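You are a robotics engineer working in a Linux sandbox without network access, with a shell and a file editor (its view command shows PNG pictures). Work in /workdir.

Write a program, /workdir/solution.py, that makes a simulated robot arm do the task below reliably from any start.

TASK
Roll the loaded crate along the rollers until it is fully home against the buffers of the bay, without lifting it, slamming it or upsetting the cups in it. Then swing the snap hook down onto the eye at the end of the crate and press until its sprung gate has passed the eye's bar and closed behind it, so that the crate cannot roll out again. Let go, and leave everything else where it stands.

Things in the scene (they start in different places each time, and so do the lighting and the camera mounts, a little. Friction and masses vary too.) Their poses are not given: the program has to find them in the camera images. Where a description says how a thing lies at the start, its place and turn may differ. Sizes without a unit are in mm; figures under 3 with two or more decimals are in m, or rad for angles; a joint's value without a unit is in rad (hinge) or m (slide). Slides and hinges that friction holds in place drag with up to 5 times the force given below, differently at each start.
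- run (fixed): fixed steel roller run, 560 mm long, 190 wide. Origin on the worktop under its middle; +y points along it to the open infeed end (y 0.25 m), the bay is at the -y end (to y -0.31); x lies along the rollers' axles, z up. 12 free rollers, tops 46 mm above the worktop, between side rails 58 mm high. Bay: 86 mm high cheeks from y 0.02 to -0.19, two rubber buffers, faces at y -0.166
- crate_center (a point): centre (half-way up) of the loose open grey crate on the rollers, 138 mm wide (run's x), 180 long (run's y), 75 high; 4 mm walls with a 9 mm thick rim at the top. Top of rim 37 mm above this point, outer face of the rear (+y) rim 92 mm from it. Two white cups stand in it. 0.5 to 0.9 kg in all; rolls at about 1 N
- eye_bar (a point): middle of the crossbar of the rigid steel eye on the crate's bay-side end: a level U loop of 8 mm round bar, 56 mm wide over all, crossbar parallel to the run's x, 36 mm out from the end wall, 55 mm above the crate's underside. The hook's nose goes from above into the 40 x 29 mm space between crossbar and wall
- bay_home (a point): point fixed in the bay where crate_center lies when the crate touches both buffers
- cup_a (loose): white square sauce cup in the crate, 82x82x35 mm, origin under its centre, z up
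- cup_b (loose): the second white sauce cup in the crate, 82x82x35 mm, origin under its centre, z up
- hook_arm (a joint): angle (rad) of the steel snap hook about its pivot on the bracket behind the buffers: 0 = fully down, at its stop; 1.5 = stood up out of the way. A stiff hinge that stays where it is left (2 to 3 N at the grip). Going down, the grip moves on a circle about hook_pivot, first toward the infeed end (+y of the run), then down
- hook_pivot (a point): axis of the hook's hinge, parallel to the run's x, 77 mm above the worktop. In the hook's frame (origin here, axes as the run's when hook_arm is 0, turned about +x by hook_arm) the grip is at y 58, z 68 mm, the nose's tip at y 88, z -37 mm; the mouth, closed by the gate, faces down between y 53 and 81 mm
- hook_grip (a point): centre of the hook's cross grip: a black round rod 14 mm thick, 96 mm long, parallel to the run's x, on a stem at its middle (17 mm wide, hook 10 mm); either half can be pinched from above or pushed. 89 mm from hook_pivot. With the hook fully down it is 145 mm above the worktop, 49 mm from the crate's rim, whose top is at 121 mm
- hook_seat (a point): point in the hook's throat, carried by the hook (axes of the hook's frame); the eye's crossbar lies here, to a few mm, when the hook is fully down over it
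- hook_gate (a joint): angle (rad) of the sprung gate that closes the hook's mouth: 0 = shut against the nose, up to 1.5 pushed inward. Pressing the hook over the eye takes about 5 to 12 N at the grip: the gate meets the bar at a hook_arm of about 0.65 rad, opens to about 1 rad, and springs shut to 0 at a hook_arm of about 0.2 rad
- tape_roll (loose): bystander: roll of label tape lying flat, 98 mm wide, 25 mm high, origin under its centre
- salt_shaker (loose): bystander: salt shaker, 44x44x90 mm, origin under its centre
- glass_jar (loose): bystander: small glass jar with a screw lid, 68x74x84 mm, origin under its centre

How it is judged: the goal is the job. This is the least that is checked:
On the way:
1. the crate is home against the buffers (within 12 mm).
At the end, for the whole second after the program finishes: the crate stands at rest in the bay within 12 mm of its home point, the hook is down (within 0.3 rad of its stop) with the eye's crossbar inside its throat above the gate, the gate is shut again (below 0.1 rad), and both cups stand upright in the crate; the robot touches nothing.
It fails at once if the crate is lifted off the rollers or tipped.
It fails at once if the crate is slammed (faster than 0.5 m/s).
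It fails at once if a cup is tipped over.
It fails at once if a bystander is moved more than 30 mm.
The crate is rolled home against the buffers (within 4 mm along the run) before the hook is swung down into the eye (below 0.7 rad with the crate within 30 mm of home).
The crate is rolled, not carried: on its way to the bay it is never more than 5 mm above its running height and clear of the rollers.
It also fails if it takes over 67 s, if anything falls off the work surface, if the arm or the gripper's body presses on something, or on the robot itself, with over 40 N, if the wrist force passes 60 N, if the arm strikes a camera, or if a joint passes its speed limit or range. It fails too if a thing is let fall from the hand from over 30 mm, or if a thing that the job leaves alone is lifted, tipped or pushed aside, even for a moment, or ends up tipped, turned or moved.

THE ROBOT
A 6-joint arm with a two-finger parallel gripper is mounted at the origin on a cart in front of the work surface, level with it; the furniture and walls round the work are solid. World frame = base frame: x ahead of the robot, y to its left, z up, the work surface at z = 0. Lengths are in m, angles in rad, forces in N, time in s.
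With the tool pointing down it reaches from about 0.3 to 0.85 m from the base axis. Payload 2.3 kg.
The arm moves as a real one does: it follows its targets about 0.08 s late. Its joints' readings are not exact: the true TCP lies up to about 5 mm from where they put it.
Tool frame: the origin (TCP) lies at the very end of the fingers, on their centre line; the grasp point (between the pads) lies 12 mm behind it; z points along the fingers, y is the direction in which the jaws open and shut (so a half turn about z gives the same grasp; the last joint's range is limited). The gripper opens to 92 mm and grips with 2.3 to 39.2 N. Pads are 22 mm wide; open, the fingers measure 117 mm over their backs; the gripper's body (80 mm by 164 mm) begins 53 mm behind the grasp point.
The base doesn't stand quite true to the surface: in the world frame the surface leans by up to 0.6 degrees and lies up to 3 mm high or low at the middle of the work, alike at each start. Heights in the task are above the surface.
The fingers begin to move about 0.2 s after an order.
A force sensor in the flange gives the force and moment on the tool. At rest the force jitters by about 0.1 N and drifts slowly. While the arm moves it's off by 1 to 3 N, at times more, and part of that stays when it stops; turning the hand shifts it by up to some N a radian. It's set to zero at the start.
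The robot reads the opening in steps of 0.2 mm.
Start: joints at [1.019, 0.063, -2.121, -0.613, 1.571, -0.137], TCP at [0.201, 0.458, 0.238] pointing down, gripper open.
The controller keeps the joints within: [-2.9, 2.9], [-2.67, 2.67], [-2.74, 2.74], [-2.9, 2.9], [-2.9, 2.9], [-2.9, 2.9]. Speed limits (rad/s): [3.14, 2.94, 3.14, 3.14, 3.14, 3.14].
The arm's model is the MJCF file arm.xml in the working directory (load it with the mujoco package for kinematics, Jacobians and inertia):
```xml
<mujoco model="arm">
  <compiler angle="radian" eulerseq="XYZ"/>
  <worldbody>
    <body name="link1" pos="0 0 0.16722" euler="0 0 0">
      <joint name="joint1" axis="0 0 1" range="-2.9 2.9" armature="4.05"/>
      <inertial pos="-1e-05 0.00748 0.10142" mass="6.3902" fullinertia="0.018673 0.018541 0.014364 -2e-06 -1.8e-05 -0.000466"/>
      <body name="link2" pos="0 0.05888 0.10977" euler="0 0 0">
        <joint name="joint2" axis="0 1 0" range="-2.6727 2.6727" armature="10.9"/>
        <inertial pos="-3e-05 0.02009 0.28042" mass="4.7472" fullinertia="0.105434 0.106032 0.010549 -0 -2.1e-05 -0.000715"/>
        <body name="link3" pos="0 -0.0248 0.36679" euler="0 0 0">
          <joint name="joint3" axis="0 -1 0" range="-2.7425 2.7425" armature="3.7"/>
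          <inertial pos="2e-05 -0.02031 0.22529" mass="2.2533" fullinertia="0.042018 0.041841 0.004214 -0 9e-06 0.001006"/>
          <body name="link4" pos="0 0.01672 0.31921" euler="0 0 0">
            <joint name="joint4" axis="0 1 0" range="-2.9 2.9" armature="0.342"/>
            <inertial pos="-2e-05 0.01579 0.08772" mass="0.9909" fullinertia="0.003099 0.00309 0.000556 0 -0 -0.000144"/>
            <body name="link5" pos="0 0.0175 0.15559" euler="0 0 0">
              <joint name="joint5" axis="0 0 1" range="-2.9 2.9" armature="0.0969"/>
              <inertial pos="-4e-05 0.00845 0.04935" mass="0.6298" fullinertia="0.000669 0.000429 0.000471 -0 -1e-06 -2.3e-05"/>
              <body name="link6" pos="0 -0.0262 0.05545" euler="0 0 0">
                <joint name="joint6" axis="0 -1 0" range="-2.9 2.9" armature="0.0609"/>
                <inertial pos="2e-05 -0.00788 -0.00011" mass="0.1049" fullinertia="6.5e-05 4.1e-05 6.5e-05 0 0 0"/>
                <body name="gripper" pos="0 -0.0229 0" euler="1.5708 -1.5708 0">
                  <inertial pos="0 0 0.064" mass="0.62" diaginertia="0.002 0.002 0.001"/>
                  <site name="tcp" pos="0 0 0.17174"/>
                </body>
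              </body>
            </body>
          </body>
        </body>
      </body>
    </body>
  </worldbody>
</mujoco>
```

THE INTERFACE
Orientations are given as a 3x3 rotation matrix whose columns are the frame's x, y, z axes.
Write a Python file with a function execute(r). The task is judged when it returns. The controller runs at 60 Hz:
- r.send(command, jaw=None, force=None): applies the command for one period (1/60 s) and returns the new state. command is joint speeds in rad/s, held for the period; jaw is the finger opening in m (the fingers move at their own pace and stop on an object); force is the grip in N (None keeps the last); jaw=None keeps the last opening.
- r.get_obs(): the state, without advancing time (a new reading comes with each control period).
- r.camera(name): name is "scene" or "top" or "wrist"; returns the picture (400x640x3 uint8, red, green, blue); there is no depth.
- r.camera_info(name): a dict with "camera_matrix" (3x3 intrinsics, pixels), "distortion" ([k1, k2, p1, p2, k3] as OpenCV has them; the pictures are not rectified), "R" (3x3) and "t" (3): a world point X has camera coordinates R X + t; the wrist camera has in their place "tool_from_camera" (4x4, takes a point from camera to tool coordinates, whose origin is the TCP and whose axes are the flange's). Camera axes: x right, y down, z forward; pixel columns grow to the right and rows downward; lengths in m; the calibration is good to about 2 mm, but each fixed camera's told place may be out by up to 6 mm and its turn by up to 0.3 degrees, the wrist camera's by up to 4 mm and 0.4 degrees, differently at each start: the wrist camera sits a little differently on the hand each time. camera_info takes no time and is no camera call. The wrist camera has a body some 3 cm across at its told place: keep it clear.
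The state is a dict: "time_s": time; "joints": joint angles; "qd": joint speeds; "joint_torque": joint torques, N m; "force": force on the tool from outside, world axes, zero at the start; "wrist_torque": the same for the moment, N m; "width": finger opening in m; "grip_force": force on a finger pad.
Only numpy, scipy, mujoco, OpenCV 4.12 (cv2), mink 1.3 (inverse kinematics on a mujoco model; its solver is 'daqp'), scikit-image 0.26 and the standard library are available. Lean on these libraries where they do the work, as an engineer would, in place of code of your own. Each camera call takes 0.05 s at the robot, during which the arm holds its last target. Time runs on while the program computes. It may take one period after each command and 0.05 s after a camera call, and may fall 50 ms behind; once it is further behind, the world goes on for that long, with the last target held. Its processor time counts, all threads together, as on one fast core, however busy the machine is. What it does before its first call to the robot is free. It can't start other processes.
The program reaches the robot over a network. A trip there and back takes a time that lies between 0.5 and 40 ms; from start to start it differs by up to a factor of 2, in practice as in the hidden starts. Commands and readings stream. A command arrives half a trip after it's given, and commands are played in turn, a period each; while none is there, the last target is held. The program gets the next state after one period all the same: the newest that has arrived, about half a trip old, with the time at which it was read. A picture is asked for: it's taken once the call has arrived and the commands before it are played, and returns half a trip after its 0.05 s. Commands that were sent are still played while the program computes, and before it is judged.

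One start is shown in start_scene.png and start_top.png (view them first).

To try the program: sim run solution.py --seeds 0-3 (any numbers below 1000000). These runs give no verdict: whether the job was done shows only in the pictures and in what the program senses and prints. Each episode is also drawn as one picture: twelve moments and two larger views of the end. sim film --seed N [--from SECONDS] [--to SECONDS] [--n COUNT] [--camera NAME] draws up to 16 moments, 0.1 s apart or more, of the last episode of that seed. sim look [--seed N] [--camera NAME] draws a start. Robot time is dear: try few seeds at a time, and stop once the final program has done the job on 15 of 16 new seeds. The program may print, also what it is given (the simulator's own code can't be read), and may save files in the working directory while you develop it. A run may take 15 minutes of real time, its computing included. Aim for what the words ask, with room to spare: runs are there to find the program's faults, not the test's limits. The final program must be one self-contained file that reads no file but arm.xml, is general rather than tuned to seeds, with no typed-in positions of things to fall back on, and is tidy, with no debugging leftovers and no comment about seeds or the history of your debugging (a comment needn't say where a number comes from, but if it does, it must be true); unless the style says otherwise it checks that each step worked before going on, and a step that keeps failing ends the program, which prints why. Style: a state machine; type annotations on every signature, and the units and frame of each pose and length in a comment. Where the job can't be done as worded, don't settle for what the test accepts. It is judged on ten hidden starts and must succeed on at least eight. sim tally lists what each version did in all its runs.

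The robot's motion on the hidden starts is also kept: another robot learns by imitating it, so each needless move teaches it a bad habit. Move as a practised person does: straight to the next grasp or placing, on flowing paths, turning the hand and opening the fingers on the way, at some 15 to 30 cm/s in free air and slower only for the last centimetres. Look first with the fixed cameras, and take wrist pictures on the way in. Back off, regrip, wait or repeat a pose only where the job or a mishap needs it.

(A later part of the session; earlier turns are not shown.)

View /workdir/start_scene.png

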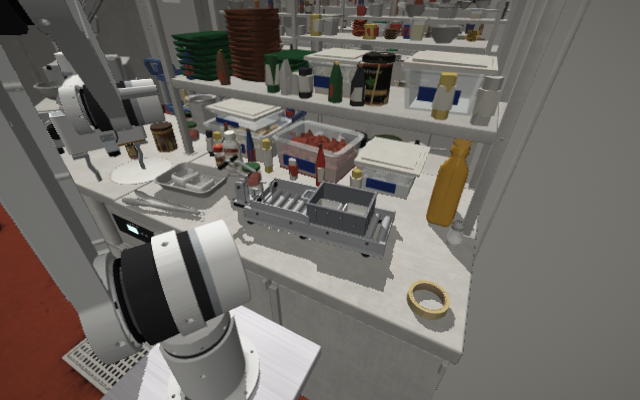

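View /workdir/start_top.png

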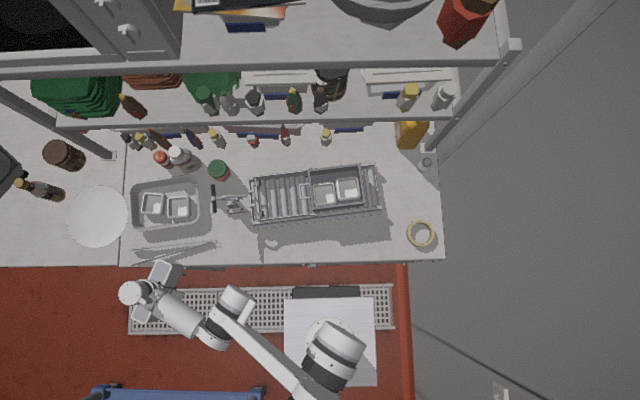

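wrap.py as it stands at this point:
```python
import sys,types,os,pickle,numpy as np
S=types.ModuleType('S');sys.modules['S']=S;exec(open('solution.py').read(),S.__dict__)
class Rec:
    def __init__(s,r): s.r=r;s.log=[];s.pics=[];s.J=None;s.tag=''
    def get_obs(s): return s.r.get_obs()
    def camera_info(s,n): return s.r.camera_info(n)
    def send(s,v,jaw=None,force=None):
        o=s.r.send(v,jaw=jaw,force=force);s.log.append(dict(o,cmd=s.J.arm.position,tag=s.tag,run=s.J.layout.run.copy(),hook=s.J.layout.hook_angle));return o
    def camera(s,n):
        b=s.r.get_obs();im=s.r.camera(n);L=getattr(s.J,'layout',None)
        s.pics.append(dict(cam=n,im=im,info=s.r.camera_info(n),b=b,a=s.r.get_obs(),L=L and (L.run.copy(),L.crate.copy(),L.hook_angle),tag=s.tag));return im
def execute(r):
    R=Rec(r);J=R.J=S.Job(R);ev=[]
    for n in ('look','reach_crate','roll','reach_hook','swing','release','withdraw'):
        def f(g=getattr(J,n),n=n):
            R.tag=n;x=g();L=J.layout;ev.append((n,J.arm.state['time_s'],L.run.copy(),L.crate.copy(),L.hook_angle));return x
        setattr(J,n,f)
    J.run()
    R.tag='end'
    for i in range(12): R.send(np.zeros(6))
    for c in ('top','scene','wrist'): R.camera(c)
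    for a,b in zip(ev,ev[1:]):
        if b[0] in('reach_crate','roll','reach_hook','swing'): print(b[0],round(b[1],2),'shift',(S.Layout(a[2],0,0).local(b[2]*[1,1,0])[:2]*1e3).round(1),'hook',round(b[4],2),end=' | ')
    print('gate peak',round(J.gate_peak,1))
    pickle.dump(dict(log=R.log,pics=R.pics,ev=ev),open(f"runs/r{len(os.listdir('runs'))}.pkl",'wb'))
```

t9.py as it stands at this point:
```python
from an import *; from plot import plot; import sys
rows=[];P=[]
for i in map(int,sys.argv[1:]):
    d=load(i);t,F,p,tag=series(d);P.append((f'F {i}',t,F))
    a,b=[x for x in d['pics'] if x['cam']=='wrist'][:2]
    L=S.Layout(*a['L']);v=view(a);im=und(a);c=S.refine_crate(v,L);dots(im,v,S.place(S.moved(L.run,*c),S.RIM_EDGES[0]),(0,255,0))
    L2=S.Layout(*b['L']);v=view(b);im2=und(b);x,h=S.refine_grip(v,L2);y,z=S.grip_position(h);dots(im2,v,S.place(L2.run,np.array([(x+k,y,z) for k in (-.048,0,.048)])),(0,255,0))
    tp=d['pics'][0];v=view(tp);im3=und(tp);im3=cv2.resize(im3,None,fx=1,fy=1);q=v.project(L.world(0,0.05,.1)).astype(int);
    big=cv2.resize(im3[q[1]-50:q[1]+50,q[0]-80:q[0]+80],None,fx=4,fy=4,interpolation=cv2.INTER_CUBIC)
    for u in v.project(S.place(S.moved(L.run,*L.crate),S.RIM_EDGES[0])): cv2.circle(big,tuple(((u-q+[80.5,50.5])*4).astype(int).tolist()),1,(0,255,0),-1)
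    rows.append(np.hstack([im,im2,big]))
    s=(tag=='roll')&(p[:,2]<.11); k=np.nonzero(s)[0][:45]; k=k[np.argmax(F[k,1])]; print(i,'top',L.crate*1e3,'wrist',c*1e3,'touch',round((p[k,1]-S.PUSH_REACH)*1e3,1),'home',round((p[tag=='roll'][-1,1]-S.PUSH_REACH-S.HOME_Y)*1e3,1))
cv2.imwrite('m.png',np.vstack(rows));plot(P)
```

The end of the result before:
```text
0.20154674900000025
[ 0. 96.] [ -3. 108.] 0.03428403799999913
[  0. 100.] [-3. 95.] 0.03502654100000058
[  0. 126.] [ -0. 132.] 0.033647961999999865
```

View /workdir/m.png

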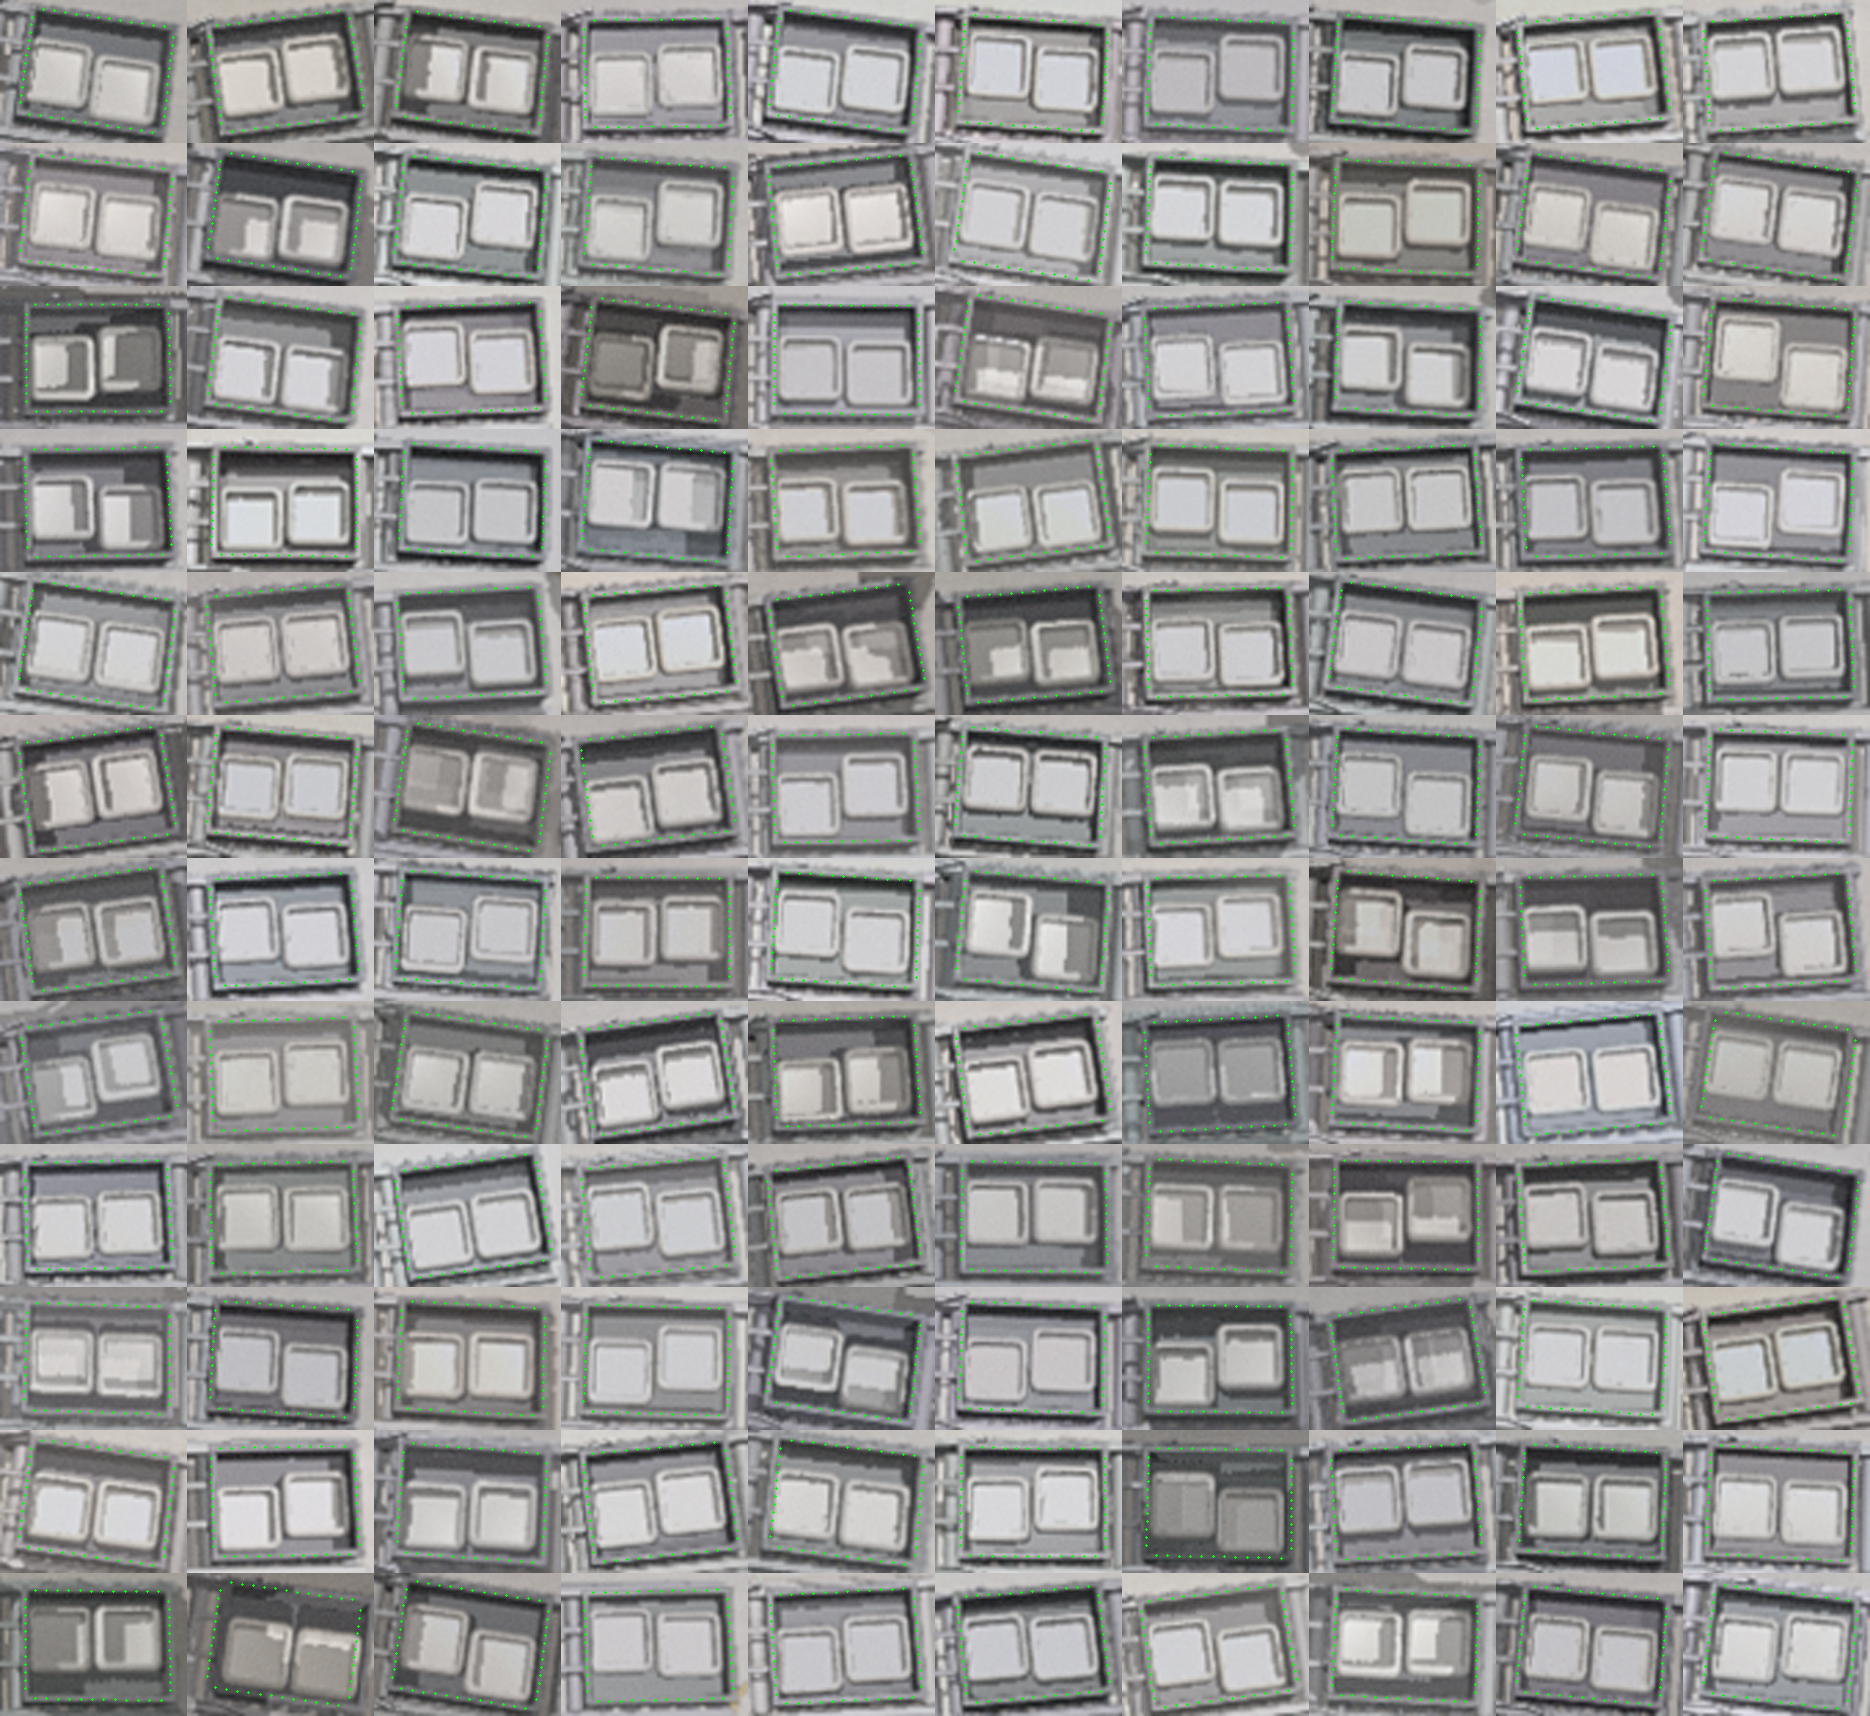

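```bash
cd /workdir; python - <<'E'
s=open('wrap.py').read()
s=s.replace("""    pickle.dump(dict(log=R.log,pics=R.pics,ev=ev),open(f"runs/r{len(os.listdir('runs'))}.pkl",'wb'))""","""    n=int(R.pics[0]['im'].sum())%9000+1000;print('id',n)
    pickle.dump(dict(log=R.log,pics=R.pics,ev=ev),open(f"runs/r{n}.pkl",'wb'))""")
open('wrap.py','w').write(s)
s=open('t9.py').read().replace('S.RIM_EDGES[0]','S.RIM');open('t9.py','w').write(s)
E
sim run wrap.py --seeds 111,11,38,35,71 | tee out.txt; python t9.py $(grep -oP '^\s+id \K\d+' out.txt)
```

View /workdir/m.png

View /workdir/p.png

```text
seed 111: ran (13.56 s, 0.1 s of it while the program computed)
  peaks (forces smoothed over 0.04 s; joint_speed as a share of its limit): {'wrist_N': 11.89, 'joint_speed': 0.26}
  printed:
    Done: the crate is home and the hook is down, its gate past the eye's bar.
    reach_crate 2.82 shift [-3.  6.] hook 1.17 | roll 6.37 shift [  0.  -13.3] hook 1.17 | reach_hook 8.37 shift [1.5 0. ] hook 1.1 | swing 11.25 shift [0. 0.] hook 0.04 | gate peak 12.0
    id 7214
seed 11: ran (14.13 s, 0.12 s of it while the program computed)
  peaks (forces smoothed over 0.04 s; joint_speed as a share of its limit): {'wrist_N': 11.41, 'joint_speed': 0.26}
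  printed:
    Done: the crate is home and the hook is down, its gate past the eye's bar.
    reach_crate 3.33 shift [-12.   3.] hook 1.29 | roll 6.89 shift [ 0.  -4.3] hook 1.29 | reach_hook 8.94 shift [-3. -0.] hook 1.28 | swing 11.82 shift [0. 0.] hook 0.04 | gate peak 11.6
    id 5649
seed 38: ran (13.48 s, 0.13 s of it while the program computed)
  peaks (forces smoothed over 0.04 s; joint_speed as a share of its limit): {'wrist_N': 17.12, 'joint_speed': 0.31}
  printed:
    Done: the crate is home and the hook is down, its gate past the eye's bar.
    reach_crate 3.37 shift [1. 7.] hook 1.19 | roll 6.27 shift [ 0.  -1.6] hook 1.19 | reach_hook 8.28 shift [1.5 0. ] hook 1.16 | swing 11.18 shift [0. 0.] hook 0.04 | gate peak 16.2
    id 5586
seed 35: ran (12.42 s, 0.1 s of it while the program computed)
  peaks (forces smoothed over 0.04 s; joint_speed as a share of its limit): {'wrist_N': 14.78, 'joint_speed': 0.32}
  printed:
    Done: the crate is home and the hook is down, its gate past the eye's bar.
    reach_crate 2.73 shift [-6.  3.] hook 1.1 | roll 5.65 shift [ 0.  -1.8] hook 1.1 | reach_hook 7.63 shift [3. 0.] hook 1.04 | swing 10.12 shift [0. 0.] hook 0.04 | gate peak 11.4
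    id 9270
seed 71: ran (12.96 s, 0.09 s of it while the program computed)
  peaks (forces smoothed over 0.04 s; joint_speed as a share of its limit): {'wrist_N': 11.54, 'joint_speed': 0.36}
  printed:
    Done: the crate is home and the hook is down, its gate past the eye's bar.
    reach_crate 2.71 shift [-9.  5.] hook 1.25 | roll 5.61 shift [ 0.  -1.6] hook 1.25 | reach_hook 7.64 shift [0. 0.] hook 1.24 | swing 10.66 shift [0. 0.] hook 0.04 | gate peak 13.1
    id 3232
seed 11 drawn, picture: /workdir/pics/film_13_11.png
seed 35 drawn, picture: /workdir/pics/film_13_35.png
seed 38 drawn, picture: /workdir/pics/film_13_38.png
seed 71 drawn, picture: /workdir/pics/film_13_71.png
seed 111 drawn, picture: /workdir/pics/film_13_111.png
5 run
7214 top [ 0. 58.] wrist [-3. 64.] touch 63.9 home -7.3
5649 top [  0. 144.] wrist [-13. 147.] touch 142.6 home -1.2
5586 top [ 0. 64.] wrist [ 1. 71.] touch 53.3 home 5.4
9270 top [ 0. 60.] wrist [-6. 63.] touch 60.7 home 1.2
3232 top [ 0. 64.] wrist [-9. 69.] touch 67.4 home 3.5
```

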